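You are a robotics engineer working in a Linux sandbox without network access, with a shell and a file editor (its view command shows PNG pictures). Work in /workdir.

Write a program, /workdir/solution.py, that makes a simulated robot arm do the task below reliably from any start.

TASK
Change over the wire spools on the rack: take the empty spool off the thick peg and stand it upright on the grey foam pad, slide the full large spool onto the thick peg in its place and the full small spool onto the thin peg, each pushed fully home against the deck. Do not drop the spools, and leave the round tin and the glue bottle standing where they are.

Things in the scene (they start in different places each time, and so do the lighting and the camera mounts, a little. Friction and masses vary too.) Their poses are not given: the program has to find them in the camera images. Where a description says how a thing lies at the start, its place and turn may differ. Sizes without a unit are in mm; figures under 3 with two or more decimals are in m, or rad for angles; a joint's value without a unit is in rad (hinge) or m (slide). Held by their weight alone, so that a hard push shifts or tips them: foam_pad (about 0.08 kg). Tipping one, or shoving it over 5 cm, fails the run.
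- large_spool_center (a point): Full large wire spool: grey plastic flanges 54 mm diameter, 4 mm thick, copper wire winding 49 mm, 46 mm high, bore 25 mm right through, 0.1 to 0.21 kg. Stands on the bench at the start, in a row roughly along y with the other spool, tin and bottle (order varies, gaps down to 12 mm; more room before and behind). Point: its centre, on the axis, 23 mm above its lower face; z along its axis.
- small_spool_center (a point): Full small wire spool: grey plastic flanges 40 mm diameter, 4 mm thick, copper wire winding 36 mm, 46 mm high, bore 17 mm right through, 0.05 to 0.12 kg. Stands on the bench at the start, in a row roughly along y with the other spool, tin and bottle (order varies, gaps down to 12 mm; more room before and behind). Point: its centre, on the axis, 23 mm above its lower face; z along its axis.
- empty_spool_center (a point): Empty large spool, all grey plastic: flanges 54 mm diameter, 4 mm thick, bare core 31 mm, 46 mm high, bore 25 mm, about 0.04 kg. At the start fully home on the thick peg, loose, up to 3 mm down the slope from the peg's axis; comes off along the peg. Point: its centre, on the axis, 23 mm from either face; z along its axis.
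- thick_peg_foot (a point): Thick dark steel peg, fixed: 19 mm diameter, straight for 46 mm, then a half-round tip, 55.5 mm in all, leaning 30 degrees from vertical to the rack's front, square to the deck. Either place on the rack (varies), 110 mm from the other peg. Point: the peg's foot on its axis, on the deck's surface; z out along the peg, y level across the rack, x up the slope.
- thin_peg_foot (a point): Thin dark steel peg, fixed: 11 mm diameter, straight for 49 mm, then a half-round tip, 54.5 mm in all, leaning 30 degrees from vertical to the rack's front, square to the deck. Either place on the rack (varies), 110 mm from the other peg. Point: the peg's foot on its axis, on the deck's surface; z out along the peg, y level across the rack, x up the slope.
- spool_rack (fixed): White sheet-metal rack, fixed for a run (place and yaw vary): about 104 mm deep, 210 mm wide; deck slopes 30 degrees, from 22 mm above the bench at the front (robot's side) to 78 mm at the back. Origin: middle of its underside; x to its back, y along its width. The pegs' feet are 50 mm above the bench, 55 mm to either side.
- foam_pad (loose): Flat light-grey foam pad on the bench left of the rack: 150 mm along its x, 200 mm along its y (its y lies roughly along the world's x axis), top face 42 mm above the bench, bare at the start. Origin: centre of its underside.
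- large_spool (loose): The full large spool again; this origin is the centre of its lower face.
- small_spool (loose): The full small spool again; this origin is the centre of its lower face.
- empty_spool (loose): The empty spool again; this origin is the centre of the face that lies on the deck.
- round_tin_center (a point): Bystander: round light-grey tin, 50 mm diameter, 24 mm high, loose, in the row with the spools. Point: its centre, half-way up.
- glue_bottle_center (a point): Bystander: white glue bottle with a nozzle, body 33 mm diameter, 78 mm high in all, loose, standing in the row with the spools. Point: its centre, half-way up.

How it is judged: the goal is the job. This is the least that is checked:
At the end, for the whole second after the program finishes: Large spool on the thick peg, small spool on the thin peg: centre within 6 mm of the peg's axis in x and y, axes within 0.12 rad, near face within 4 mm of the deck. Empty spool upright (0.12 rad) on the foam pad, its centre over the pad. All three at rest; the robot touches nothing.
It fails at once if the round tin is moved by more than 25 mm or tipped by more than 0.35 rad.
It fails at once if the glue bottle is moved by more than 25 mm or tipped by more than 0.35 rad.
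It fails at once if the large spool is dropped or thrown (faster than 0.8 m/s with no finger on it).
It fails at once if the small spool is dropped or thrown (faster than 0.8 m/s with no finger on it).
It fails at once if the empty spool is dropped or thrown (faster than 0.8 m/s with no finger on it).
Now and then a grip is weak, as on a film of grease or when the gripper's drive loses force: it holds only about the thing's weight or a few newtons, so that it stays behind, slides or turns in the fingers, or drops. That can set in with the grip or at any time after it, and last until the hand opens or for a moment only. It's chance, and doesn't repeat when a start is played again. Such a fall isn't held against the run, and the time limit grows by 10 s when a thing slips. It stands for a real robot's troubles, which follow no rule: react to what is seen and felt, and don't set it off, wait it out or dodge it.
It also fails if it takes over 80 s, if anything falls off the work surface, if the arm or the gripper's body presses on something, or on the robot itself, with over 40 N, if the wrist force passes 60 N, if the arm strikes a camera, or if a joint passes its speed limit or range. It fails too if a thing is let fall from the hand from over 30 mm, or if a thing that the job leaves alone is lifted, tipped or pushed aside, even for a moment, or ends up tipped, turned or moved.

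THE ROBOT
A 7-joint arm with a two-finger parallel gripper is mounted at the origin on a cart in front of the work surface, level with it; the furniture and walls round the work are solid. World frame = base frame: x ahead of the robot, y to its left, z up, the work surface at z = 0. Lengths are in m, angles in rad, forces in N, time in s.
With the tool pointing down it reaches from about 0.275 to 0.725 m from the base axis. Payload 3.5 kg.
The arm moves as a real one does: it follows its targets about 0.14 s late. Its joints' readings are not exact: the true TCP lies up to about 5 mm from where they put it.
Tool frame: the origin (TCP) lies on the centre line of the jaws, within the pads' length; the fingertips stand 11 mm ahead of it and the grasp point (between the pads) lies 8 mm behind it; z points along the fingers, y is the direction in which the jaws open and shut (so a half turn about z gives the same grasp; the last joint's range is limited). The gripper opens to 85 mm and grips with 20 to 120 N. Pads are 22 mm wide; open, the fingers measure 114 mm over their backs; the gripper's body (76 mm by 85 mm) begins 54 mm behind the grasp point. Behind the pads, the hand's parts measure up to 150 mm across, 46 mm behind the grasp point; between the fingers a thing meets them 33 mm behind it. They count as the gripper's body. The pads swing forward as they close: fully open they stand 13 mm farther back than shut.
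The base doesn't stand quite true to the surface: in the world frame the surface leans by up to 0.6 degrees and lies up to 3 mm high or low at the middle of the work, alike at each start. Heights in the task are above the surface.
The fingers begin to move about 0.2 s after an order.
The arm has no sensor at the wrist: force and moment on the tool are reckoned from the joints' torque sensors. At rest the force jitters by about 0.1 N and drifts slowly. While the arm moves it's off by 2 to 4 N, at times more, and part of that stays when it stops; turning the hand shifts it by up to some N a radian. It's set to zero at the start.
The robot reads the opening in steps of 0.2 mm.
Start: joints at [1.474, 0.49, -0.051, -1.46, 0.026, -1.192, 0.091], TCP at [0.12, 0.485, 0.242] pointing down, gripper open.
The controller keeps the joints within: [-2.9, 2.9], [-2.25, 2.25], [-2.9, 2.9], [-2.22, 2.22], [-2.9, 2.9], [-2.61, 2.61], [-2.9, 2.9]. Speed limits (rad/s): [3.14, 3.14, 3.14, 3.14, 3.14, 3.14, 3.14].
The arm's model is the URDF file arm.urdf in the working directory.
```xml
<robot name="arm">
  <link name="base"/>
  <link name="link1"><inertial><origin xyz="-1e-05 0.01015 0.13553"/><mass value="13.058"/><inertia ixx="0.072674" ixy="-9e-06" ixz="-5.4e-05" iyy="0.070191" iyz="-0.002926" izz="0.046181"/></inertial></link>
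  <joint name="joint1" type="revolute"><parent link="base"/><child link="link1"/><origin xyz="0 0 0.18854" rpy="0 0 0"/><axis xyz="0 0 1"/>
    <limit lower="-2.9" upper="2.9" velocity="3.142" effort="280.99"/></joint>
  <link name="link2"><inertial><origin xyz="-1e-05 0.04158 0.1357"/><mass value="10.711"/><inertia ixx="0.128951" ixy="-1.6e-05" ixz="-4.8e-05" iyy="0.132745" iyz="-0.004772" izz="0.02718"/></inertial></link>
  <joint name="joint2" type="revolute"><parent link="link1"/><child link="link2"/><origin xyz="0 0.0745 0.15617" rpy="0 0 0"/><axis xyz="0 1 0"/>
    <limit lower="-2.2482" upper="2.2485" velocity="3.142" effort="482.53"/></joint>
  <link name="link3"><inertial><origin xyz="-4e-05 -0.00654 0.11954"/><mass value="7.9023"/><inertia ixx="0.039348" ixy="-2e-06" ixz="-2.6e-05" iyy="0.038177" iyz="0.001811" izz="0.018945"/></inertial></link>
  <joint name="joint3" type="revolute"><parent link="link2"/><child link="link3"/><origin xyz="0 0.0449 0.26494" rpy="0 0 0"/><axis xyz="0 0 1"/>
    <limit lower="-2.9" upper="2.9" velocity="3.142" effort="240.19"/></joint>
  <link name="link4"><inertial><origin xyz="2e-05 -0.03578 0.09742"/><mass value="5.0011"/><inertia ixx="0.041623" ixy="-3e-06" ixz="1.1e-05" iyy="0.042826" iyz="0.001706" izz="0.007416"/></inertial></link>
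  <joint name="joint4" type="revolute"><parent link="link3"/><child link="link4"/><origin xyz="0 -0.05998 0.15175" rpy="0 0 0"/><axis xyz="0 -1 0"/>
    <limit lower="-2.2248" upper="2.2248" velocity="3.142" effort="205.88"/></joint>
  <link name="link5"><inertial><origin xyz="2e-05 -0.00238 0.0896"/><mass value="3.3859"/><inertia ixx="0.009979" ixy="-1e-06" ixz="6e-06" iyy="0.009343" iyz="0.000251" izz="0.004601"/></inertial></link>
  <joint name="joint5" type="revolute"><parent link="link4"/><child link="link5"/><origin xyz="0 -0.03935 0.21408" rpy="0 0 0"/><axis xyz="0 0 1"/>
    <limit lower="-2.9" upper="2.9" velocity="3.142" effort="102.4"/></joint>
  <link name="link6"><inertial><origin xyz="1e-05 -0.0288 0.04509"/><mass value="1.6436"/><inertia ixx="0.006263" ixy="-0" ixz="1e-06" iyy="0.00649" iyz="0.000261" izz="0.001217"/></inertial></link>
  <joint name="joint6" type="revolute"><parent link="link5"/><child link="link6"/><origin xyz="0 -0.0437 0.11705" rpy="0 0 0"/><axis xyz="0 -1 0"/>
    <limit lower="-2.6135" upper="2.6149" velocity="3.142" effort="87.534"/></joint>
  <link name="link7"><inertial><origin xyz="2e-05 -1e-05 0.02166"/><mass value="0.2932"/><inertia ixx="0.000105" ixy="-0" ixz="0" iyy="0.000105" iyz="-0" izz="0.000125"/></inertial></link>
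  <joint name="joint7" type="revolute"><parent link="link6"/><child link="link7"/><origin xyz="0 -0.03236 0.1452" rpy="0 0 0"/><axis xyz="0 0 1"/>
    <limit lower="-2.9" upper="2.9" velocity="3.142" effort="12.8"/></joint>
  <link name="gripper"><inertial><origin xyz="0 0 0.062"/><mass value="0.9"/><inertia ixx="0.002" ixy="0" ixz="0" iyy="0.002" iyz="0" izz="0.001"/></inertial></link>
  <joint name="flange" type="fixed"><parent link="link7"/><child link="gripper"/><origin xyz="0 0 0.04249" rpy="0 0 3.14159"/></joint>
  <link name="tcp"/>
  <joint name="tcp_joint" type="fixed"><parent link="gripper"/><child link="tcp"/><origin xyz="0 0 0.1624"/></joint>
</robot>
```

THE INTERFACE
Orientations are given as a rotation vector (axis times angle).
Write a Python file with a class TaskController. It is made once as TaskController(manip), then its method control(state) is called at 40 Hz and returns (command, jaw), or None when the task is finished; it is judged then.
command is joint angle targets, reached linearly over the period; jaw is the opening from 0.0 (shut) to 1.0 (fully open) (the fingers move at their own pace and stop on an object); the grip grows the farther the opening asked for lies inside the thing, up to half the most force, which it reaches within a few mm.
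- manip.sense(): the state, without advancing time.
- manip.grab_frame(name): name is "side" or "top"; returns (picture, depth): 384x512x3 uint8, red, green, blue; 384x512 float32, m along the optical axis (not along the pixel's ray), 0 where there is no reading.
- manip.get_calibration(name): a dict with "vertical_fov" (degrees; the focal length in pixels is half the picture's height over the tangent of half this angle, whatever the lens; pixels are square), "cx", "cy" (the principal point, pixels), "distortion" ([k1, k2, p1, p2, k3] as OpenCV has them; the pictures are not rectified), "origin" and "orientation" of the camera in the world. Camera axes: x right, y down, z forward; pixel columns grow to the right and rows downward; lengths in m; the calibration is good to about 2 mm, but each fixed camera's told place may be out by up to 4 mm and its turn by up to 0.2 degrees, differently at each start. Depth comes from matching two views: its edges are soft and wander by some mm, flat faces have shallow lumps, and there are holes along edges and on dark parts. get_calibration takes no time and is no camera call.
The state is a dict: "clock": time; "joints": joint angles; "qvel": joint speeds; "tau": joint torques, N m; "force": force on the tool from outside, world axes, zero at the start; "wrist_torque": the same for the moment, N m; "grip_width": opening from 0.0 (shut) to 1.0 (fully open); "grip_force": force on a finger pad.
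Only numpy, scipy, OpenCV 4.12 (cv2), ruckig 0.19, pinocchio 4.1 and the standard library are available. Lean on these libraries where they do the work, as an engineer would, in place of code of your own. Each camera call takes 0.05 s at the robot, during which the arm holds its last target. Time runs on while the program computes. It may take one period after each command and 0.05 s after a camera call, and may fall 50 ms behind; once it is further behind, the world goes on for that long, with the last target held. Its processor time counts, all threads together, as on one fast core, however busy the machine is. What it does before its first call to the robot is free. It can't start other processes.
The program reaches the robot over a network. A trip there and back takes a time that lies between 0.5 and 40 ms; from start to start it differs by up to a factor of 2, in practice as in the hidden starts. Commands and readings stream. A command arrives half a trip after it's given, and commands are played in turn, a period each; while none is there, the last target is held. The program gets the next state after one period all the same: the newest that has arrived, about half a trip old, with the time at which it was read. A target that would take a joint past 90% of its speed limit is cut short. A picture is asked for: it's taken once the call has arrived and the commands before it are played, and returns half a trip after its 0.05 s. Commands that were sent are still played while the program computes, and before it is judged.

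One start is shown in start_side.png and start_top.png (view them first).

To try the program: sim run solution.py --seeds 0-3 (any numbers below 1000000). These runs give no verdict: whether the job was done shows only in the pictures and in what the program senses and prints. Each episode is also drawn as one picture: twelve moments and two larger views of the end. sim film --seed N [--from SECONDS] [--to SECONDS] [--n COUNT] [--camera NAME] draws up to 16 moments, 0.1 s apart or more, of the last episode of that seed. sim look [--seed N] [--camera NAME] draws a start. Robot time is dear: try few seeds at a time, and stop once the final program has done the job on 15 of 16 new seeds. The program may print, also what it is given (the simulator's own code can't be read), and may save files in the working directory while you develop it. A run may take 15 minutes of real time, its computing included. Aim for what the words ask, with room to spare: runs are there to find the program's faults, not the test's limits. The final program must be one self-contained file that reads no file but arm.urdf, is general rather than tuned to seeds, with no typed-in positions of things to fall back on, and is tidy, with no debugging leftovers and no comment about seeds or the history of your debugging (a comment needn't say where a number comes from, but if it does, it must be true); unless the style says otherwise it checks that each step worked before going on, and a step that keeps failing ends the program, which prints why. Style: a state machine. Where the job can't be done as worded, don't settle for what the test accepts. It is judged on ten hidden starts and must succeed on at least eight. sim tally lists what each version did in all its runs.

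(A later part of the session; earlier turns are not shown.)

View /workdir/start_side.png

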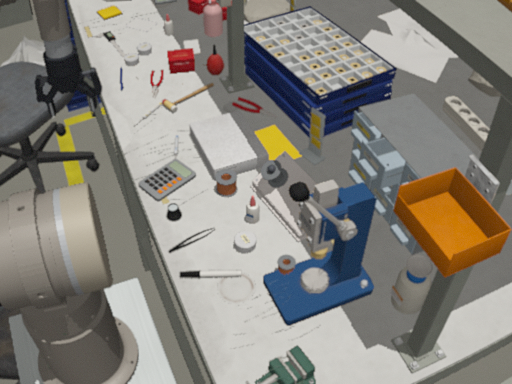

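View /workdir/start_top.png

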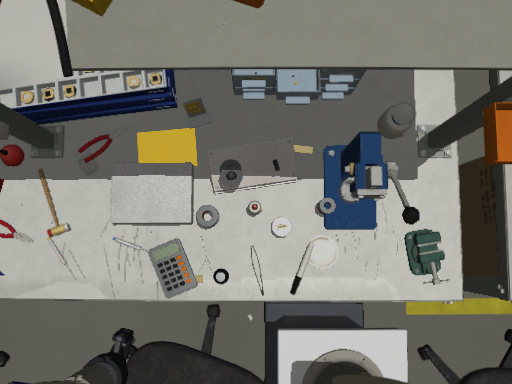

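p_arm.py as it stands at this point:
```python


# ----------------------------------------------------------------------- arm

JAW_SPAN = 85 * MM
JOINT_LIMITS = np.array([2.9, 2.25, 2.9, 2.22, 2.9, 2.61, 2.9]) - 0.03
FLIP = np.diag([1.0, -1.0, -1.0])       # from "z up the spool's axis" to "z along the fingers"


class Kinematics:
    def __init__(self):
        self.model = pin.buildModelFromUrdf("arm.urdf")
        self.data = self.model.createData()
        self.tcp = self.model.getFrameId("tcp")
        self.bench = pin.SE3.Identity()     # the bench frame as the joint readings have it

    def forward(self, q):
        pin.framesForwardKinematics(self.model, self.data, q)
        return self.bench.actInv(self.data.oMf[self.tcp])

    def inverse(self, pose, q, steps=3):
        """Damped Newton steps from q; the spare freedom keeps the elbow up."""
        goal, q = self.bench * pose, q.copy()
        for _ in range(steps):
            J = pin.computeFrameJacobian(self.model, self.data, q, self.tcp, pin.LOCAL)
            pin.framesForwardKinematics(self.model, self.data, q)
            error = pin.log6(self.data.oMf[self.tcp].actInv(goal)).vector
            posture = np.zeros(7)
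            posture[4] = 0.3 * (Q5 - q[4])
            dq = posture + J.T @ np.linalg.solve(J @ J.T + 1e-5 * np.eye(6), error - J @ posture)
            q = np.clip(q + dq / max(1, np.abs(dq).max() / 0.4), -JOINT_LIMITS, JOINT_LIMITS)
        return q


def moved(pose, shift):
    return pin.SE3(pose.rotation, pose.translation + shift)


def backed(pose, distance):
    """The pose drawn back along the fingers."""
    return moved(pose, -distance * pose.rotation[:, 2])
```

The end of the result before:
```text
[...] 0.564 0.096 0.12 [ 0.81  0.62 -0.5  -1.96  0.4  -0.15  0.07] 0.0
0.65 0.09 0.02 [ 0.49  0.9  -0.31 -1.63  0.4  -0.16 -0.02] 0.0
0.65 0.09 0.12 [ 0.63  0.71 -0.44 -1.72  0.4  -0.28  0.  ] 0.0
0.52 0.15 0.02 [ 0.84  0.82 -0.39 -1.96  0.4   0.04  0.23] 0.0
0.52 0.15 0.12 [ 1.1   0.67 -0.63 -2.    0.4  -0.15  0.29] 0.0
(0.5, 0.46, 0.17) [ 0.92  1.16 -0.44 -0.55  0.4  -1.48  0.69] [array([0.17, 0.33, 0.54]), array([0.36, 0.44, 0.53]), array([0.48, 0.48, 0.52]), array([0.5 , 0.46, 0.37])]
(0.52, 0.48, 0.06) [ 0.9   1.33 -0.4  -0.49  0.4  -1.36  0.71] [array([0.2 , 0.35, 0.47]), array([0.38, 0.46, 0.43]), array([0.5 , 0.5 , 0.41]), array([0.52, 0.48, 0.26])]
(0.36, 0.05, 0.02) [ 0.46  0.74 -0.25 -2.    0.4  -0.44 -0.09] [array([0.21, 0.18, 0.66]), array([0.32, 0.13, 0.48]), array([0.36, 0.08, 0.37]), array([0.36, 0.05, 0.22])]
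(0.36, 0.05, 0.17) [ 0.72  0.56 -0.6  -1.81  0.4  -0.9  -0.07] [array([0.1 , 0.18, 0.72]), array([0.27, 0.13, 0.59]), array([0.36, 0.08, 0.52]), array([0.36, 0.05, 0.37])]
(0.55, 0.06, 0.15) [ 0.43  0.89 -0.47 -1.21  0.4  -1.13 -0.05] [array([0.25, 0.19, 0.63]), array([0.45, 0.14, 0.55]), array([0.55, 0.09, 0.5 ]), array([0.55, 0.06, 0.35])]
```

```bash
cd /workdir; sed -i 's/posture\[4\] = 0.3 \* (Q5 - q\[4\])/posture[4] = -0.3 * q[4]/' p_arm.py; cat > e1.py <<'E'

import pickle
class TaskController:
    def __init__(s,m):
        s.m=m;s.k=Kinematics();s.g=s.run();s.log=[];s.tag='';s.jaw=1.0;s.pics=[]
    def control(s,st):
        s.st=st
        try: next(s.g)
        except StopIteration:
            pickle.dump((s.log,s.pics,s.cam.__dict__),open('log.pkl','wb'));return None
        P=s.k.forward(st['joints'])
        s.log.append(dict(st,tag=s.tag,p=P.translation.copy(),R=P.rotation.copy(),c=s.pose.translation.copy(),jaw=s.jaw,qc=s.q.copy()))
        return s.q,s.jaw
    def go(s,P,T,tag=None,wait=0.0):
        if tag: s.tag=tag
        A=s.pose;n=int(T/DT);w=pin.log3(A.rotation.T@P.rotation)
        for i in range(1,n+1):
            u=i/n;u=u**3*(10-15*u+6*u*u)
            s.pose=pin.SE3(A.rotation@pin.exp3(u*w),A.translation+u*(P.translation-A.translation))
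            s.q=s.k.inverse(s.pose,s.q);yield
        yield from s.wait(wait)
    def wait(s,T):
        for i in range(int(T/DT)): yield
    def pic(s): s.pics.append((s.tag,s.m.grab_frame('top'),s.m.grab_frame('side'),s.pose.homogeneous))
    def wiggle(s,ax,tag):
        P=s.pose
        for sg in (1,-1):
            s.tag=tag+str(sg);f0=s.st['force']@ax if sg==1 else f0
            for i in range(60):
                s.pose=moved(s.pose,sg*ax*0.008*DT);s.q=s.k.inverse(s.pose,s.q);yield
                if (s.st['force']@ax-f0)*sg<-12: break
            yield from s.wait(.3)
            yield from s.go(P,.5,wait=.3)
    def run(s):
        s.q=s.st['joints'].copy()
        s.cam=c=Camera(s.m.get_calibration('top'));pic,dep=merge_frames([s.m.grab_frame('top') for _ in range(5)])
        s.k.bench=c.level(dep);v=View(c,pic,dep);s.pose=s.k.forward(s.q)
        rack,e=v.find_rack();pad,_=v.find_pad();F=rack.frame
        m=v.round_misfit(.027,.046,.0125);L,_=v.find_upright(LARGE,MAP_LOW+CELL*np.array(np.unravel_index(m.argmin(),m.shape)))
        G=pin.SE3(F@FLIP,e+.024*F[:,2])
        yield from s.go(pin.SE3(FLIP,np.array([.42,.3,.2])),2,'a')
        yield from s.go(backed(G,.07),1.5,'pre',.4);s.pic()
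        yield from s.go(G,1.2,'down',.5)
        s.jaw=0.3;s.tag='close';yield from s.wait(1.2);s.pic()
        yield from s.wiggle(F[:,1],'wy')
        yield from s.wiggle(F[:,0],'wx')
        yield from s.go(backed(G,.07),1.5,'pull',.5);s.pic()
        D=pin.SE3(FLIP,np.r_[pad-.015,.042+.024])
        yield from s.go(backed(D,.06),2,'topad',.3);s.pic()
        yield from s.go(backed(D,.012),.8,'low',.3)
        f0=s.st['force'][2];s.tag='touch'
        for i in range(80):
            s.pose=moved(s.pose,-EZ*.012*DT);s.q=s.k.inverse(s.pose,s.q);yield
            if s.st['force'][2]-f0>7: break
        yield from s.wait(.3)
        s.jaw=1;s.tag='open';yield from s.wait(.8)
        yield from s.go(backed(D,.08),.8,'up')
        s.jaw=.6
        for a in (0,-np.pi/2):
            G2=pin.SE3(F@rot(EZ,a)@FLIP,rack.foot('thick')+.040*F[:,2])
            yield from s.go(backed(G2,.05),2,'topeg',.0)
            yield from s.go(G2,.8,'onpeg',.4);s.tag='pinch';f0=s.st['force']
            for i in range(100):
                s.jaw=max(s.jaw-0.004,0.1);yield
                if np.linalg.norm(s.st['force']-f0)>12: break
            yield from s.wait(.6);s.pic()
            s.jaw=.6;s.tag='unpinch';yield from s.wait(.6)
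            yield from s.go(backed(G2,.05),.8,'off')
        s.jaw=1;G=pin.SE3(FLIP,L+.024*EZ)
        yield from s.go(backed(G,.1),2,'toL')
        yield from s.go(G,1.2,'down',.3)
        s.jaw=.3;s.tag='close';yield from s.wait(1.0);s.pic()
        yield from s.go(backed(G,.1),1.2,'lift',.5);s.pic()
        yield from s.go(pin.SE3(rot(EZ,1.1)@FLIP,s.pose.translation),1.2,'turn',.5);s.pic()
        G=pin.SE3(F@FLIP,rack.foot('thick')+.024*F[:,2])
        yield from s.go(backed(G,.07),2,'pre',.5);s.pic()
        f0=s.st['force'];s.tag='ins'
        for i in range(200):
            s.pose=moved(s.pose,-F[:,2]*.015*DT);s.q=s.k.inverse(s.pose,s.q);yield
            if np.linalg.norm(s.st['force']-f0)>18: break
        yield from s.wait(.5);s.pic()
E
cat p_vision.py p_arm.py e1.py > x.py; time sim run x.py --seeds 0; ls pics
cat > plot.py <<'E'
import numpy as np,cv2
def plot(t,panels,tags=None,fn='v1.png',W=1900,H=260):
    im=np.full((H*len(panels),W,3),255,np.uint8);cols=[(0,0,220),(0,150,0),(220,0,0),(0,0,0),(200,0,200),(0,160,200),(120,120,120)]
    X=((t-t[0])/(t[-1]-t[0])*(W-70)+60).astype(int)
    for i,(nm,Y) in enumerate(panels):
        Y=np.array(Y).reshape(len(t),-1);lo,hi=Y.min(),Y.max()+1e-9
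        f=lambda y:(i*H+H-10-(y-lo)/(hi-lo)*(H-30)).astype(int)
        st=10**np.floor(np.log10((hi-lo)/2));st*=(2 if (hi-lo)/st>10 else 1)
        for g in np.arange(np.ceil(lo/st)*st,hi,st):
            y=int(f(np.array(g)));cv2.line(im,(55,y),(W,y),(225,225,225),1);cv2.putText(im,f'{g:.3g}',(2,y),0,.4,(0,0,0))
        for j in range(Y.shape[1]): cv2.polylines(im,[np.c_[X,f(Y[:,j])].astype(np.int32)],False,cols[j],1,cv2.LINE_AA)
        cv2.putText(im,nm,(65,i*H+40),0,.6,(0,0,0))
    if tags:
        n=0
        for i in range(len(t)):
            if i==0 or tags[i]!=tags[i-1]:
                cv2.line(im,(X[i],0),(X[i],len(im)),(180,180,180),1);cv2.putText(im,f'{tags[i]} {t[i]:.1f}',(X[i],10+12*(n%3)),0,.4,(0,0,0));n+=1
    cv2.imwrite(fn,im)
E
cat > t5.py <<'E'
import pickle,numpy as np,cv2
from plot import plot
log,pics,_=pickle.load(open('log.pkl','rb'))
for fn,L in (('v1.png',log[:len(log)//2]),('v2.png',log[len(log)//2:])):
    g=lambda k:np.array([l[k] for l in L]);R=g('R')
    tl=lambda v:np.einsum('nji,nj->ni',R,v)
    plot(g('clock'),[('F tool',tl(g('force'))),('M tool',tl(g('wrist_torque'))),('p-c tool mm',np.clip(tl(g('p')-g('c'))*1e3,-4,4)),('w',np.c_[g('grip_width'),g('jaw')]*85),('gf',g('grip_force'))],list(g('tag')),fn,H=300)
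o=[]
for tag,t,s,P in pics:
    a=cv2.resize(np.vstack([t[0][110:270,120:320],s[0][70:230,150:350]])[...,::-1],None,fx=2,fy=2,interpolation=cv2.INTER_CUBIC);cv2.putText(a,tag,(5,20),0,.7,(0,0,255),2);o.append(a)
while len(o)%5:o.append(o[0]*0)
cv2.imwrite('v3.png',np.vstack([np.hstack(o[i:i+5]) for i in range(0,len(o),5)]))
E
python3 t5.py
```

View /workdir/v1.png

View /workdir/v2.png

View /workdir/v3.png

```text
seed 0: ran (58.76 s, 0.81 s of it while the program computed)
  peaks (forces smoothed over 0.04 s; joint_speed as a share of its limit): {'wrist_N': 52.82, 'joint_speed': 0.53}
seed 0 drawn, picture: /workdir/pics/film_25_0.png
1 run
film_25_0.png

real	1m35.978s
user	0m0.038s
sys	0m0.000s
```

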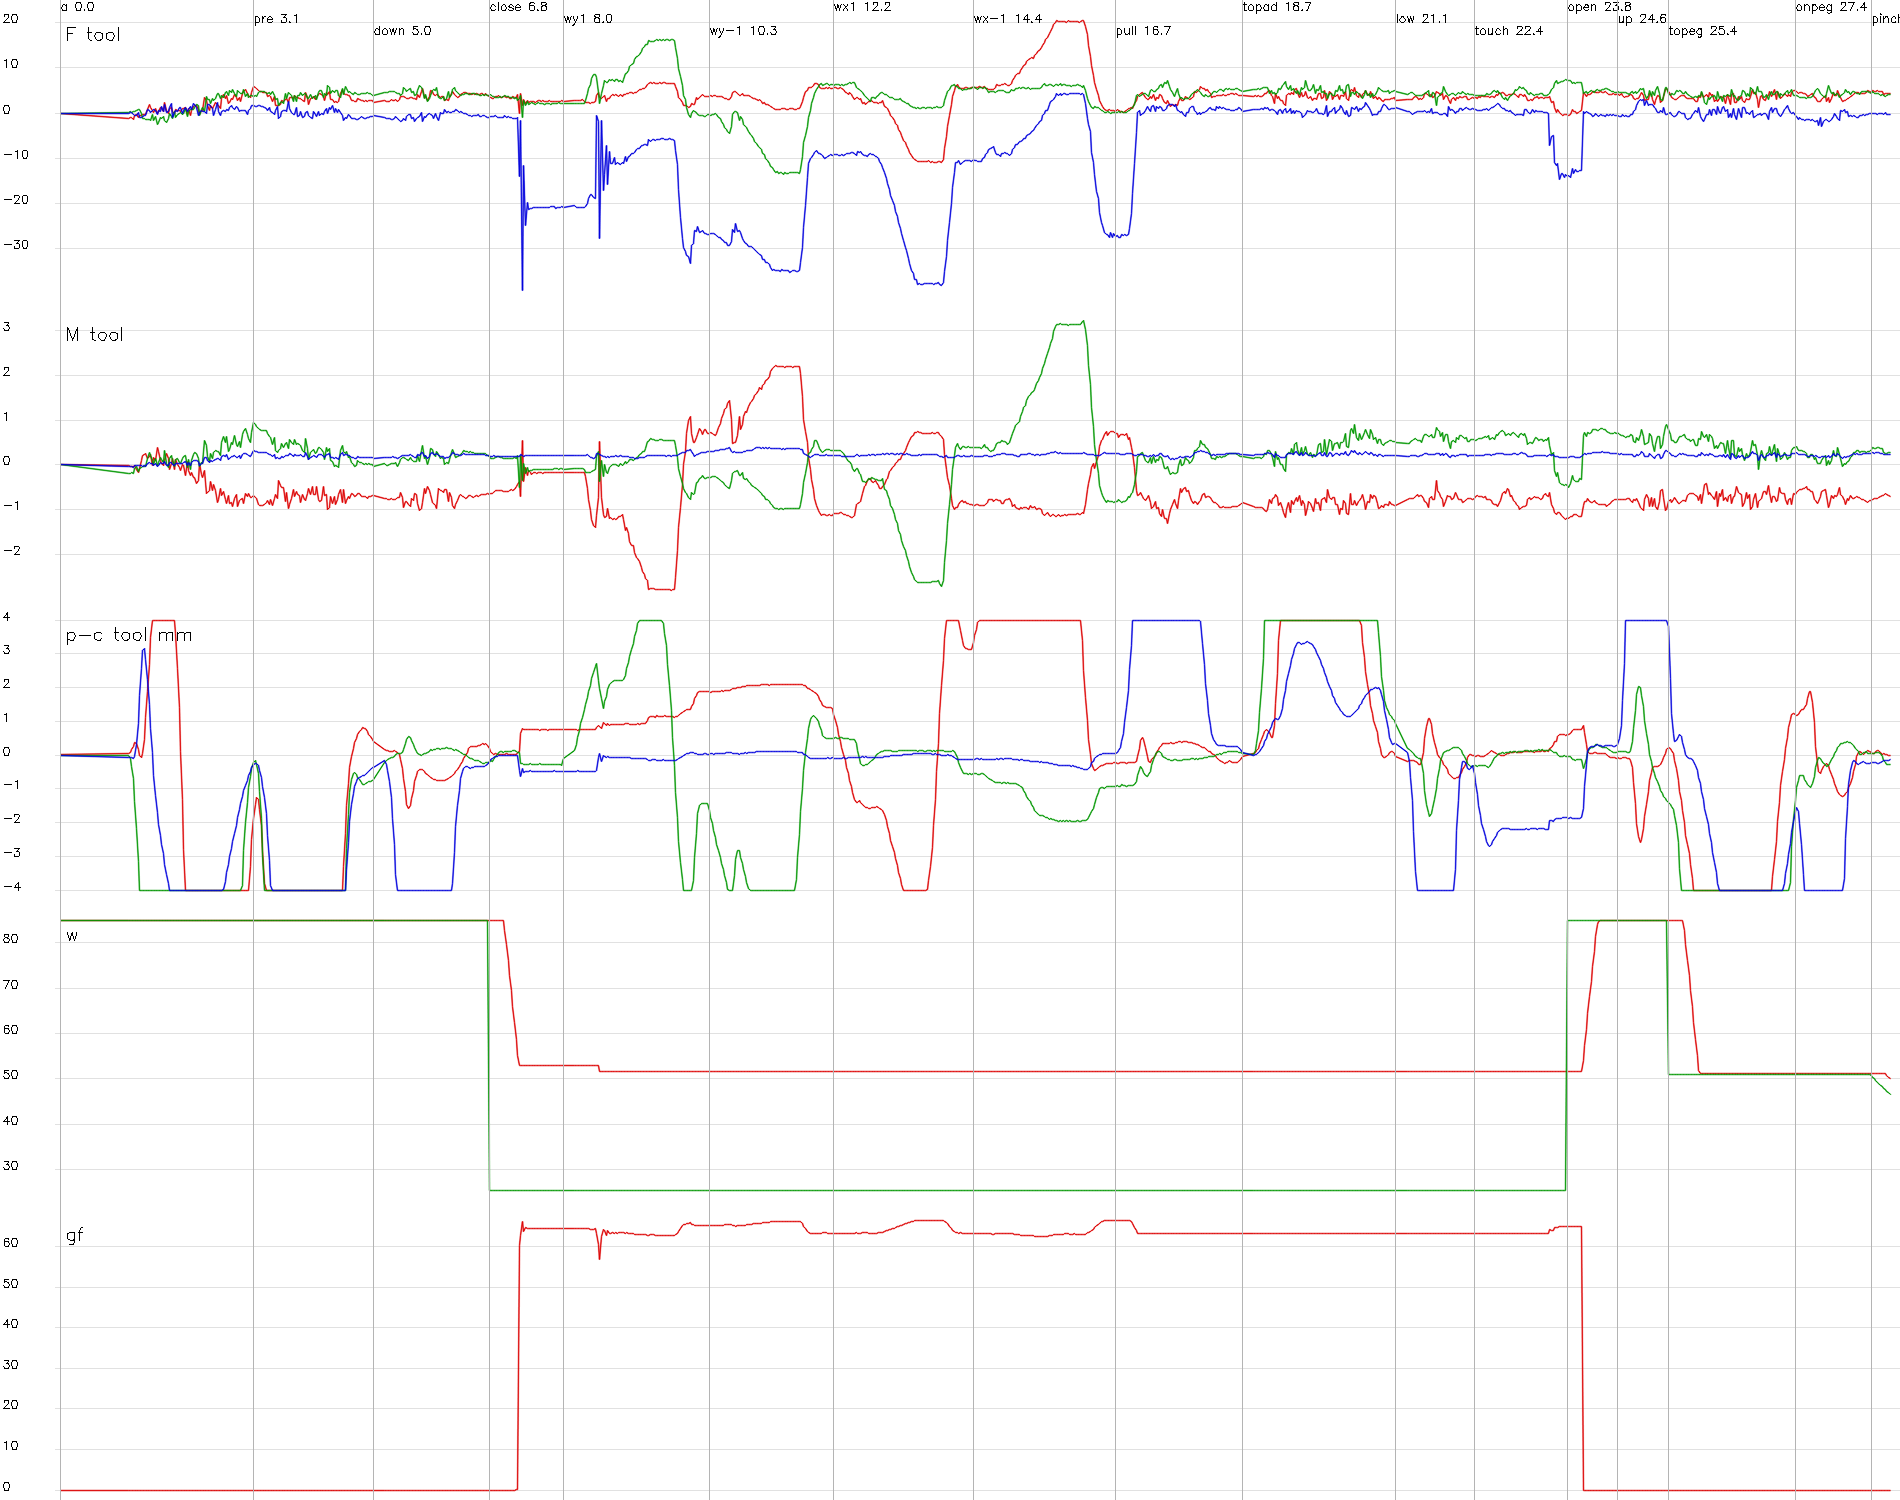

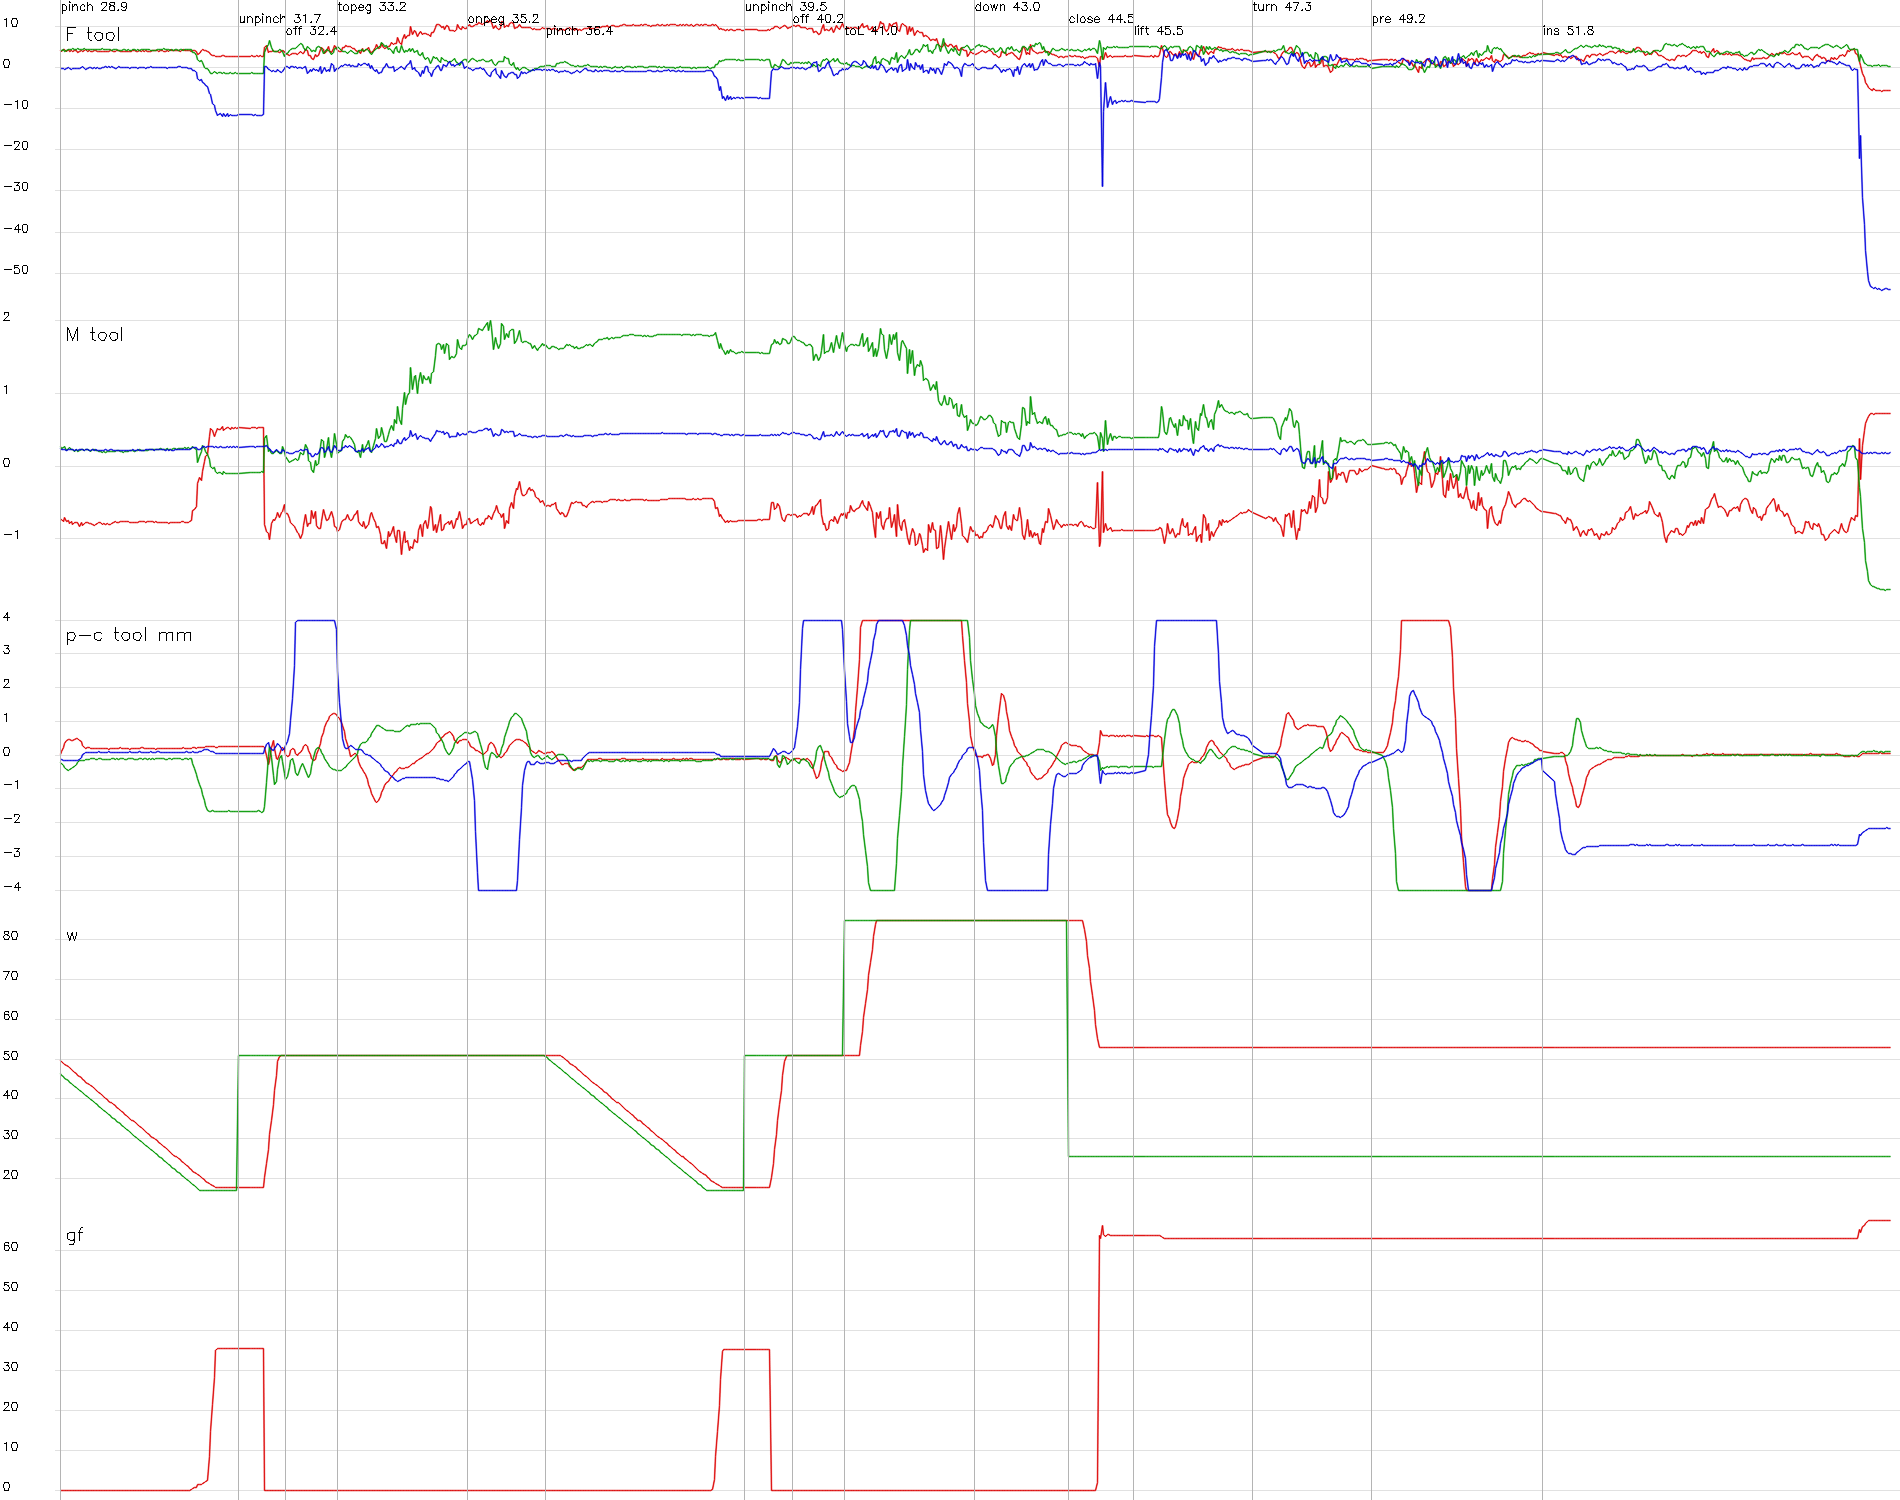

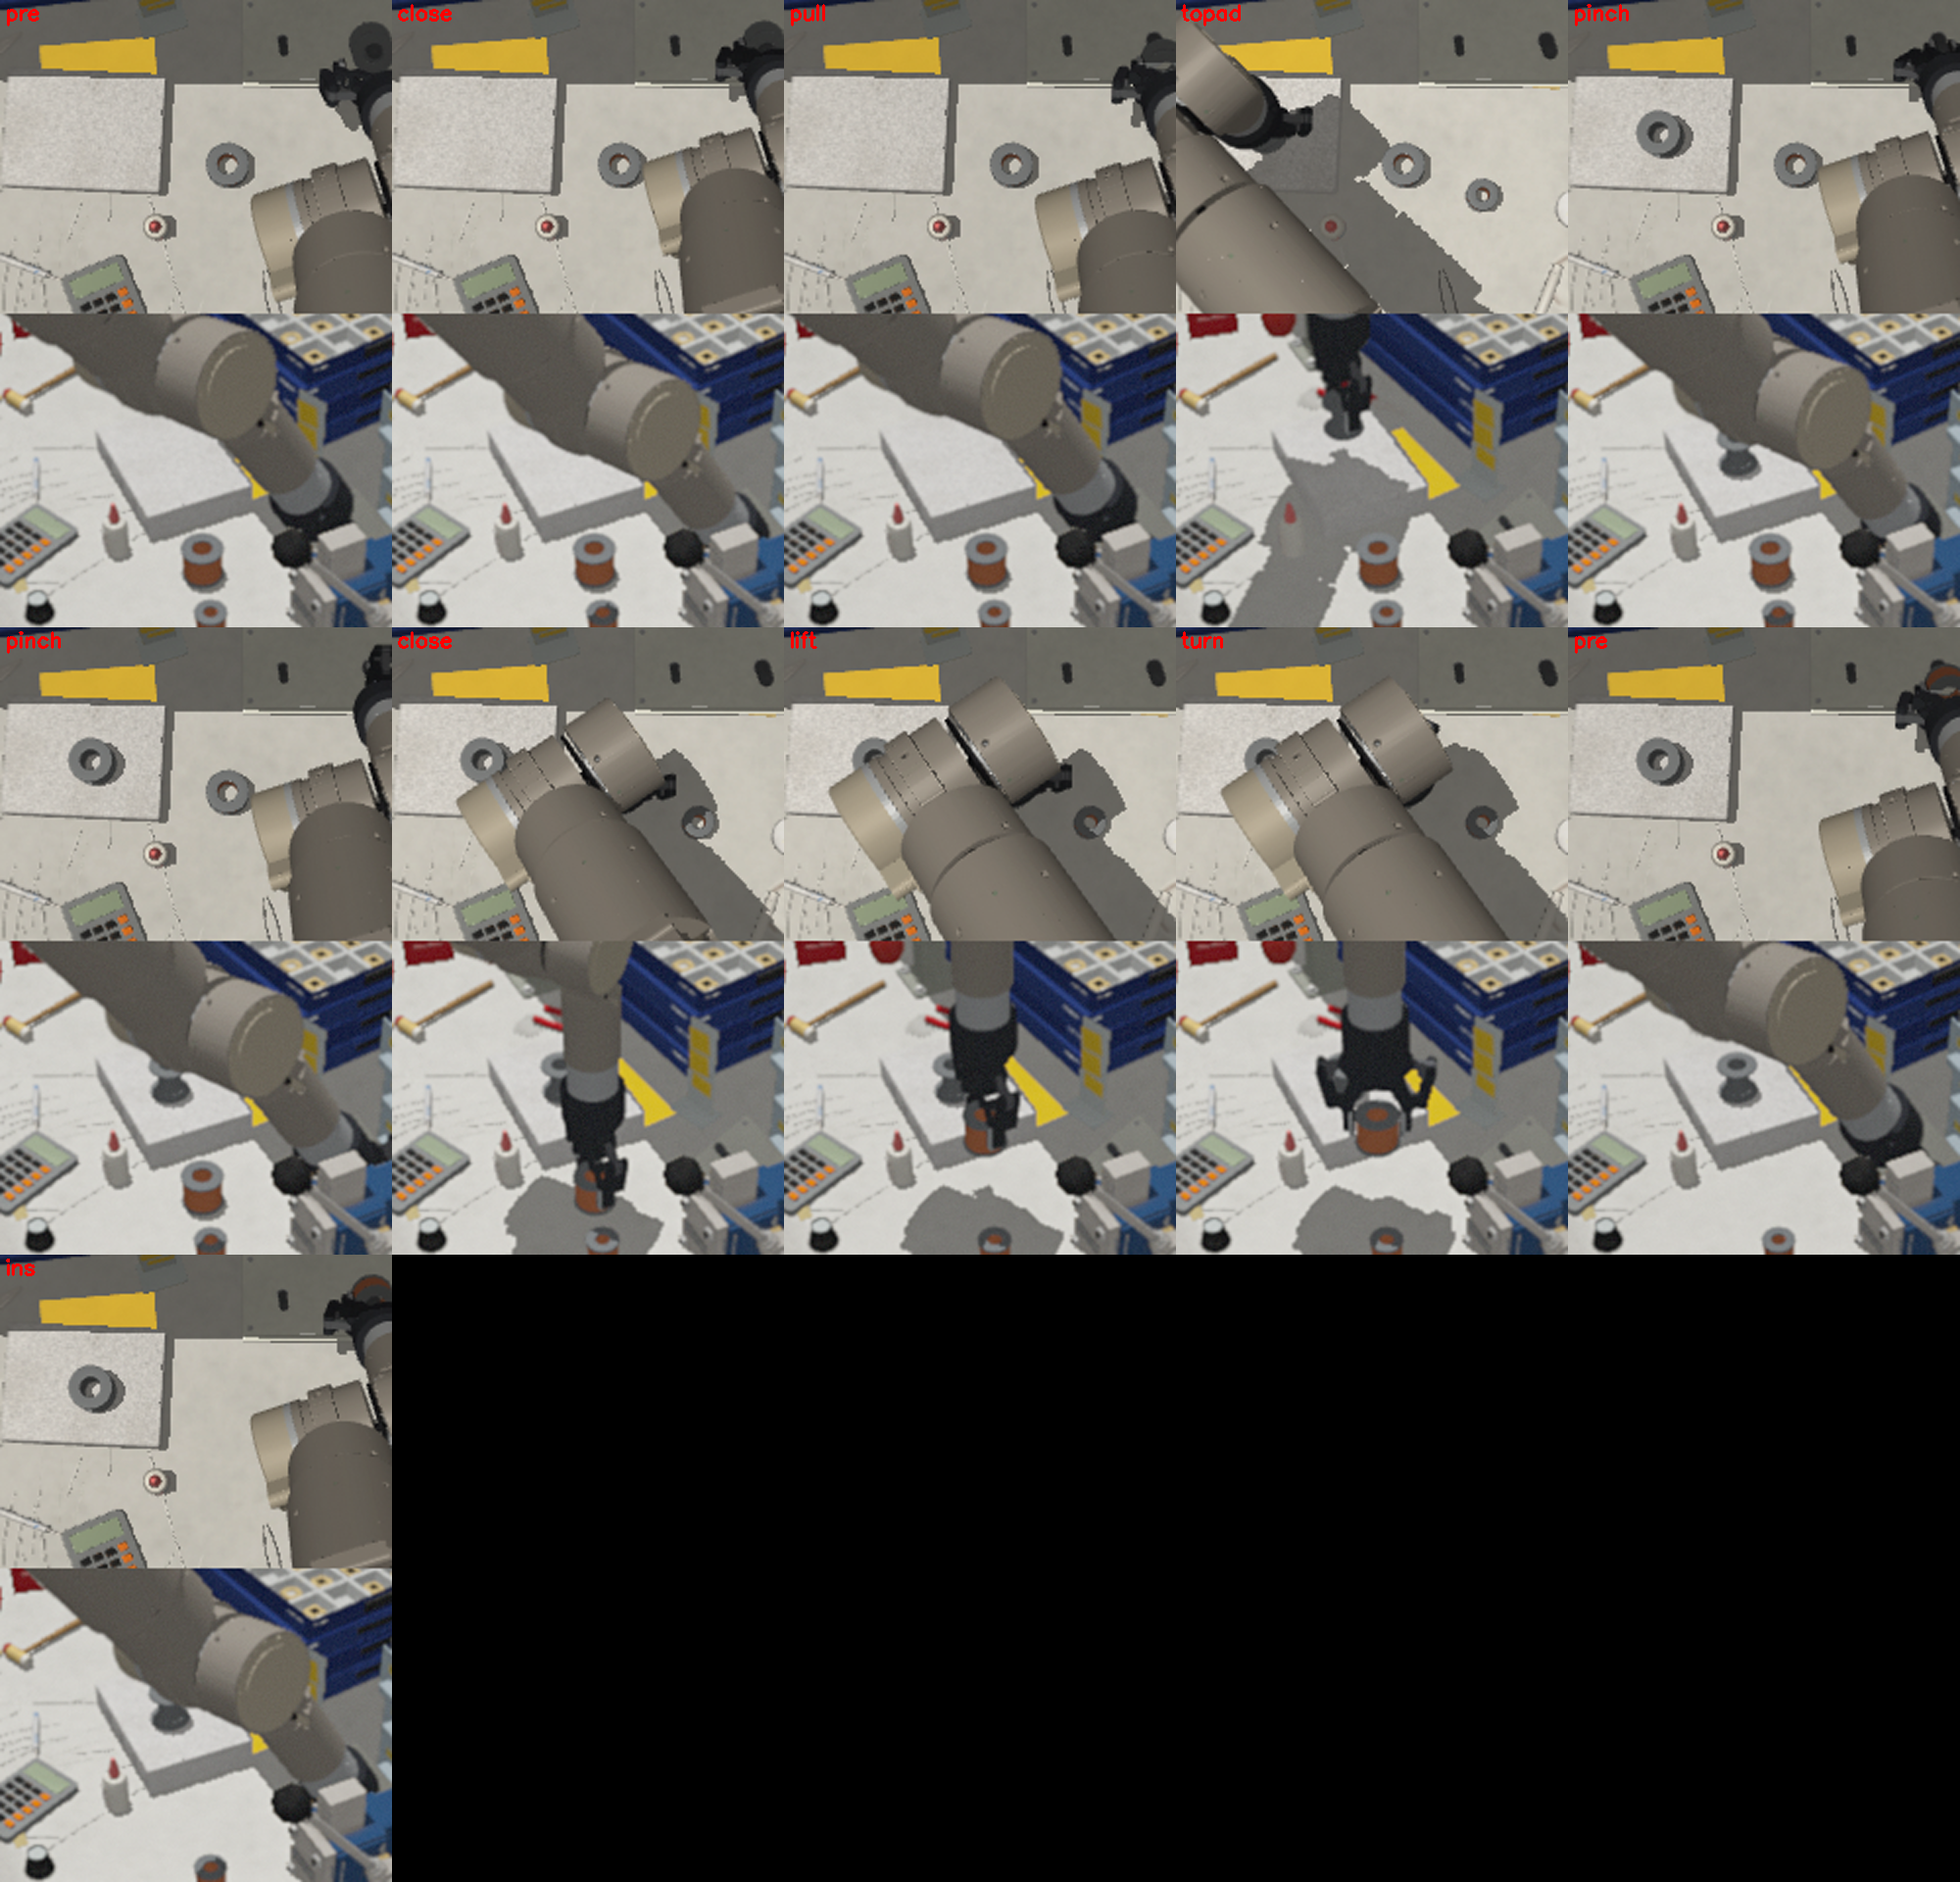

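View /workdir/pics/film_25_0.png

```bash
cd /workdir; cp log.pkl log_e1.pkl; cat > t6.py <<'E'
import pickle,numpy as np,cv2
from plot import plot
log,pics,_=pickle.load(open('log.pkl','rb'))
L=[l for l in log if 30.5<l['clock']<32.2 or 38.6<l['clock']<40 or 58<l['clock']]
g=lambda k:np.array([l[k] for l in L]);R=g('R')
tl=lambda v:np.einsum('nji,nj->ni',R,v)
plot(np.arange(len(L))*.025,[('F tool',tl(g('force'))),('M tool',tl(g('wrist_torque'))),('p-c tool mm',np.clip(tl(g('p')-g('c'))*1e3,-4,4)),('w',np.c_[g('grip_width'),g('jaw')].clip(0,.35)*85),('gf',g('grip_force').clip(0,10))],list(g('tag')),'v1.png',H=220)
o=[]
for i in (2,3,9,10):
    o.append(cv2.resize((255*(pics[i][1][0][110:180,270:350,::-1]/255)**.6).astype(np.uint8),None,fx=6,fy=6,interpolation=0))
cv2.imwrite('v2.png',np.hstack(o))
E
python3 t6.py
```

View /workdir/v1.png

View /workdir/v2.png

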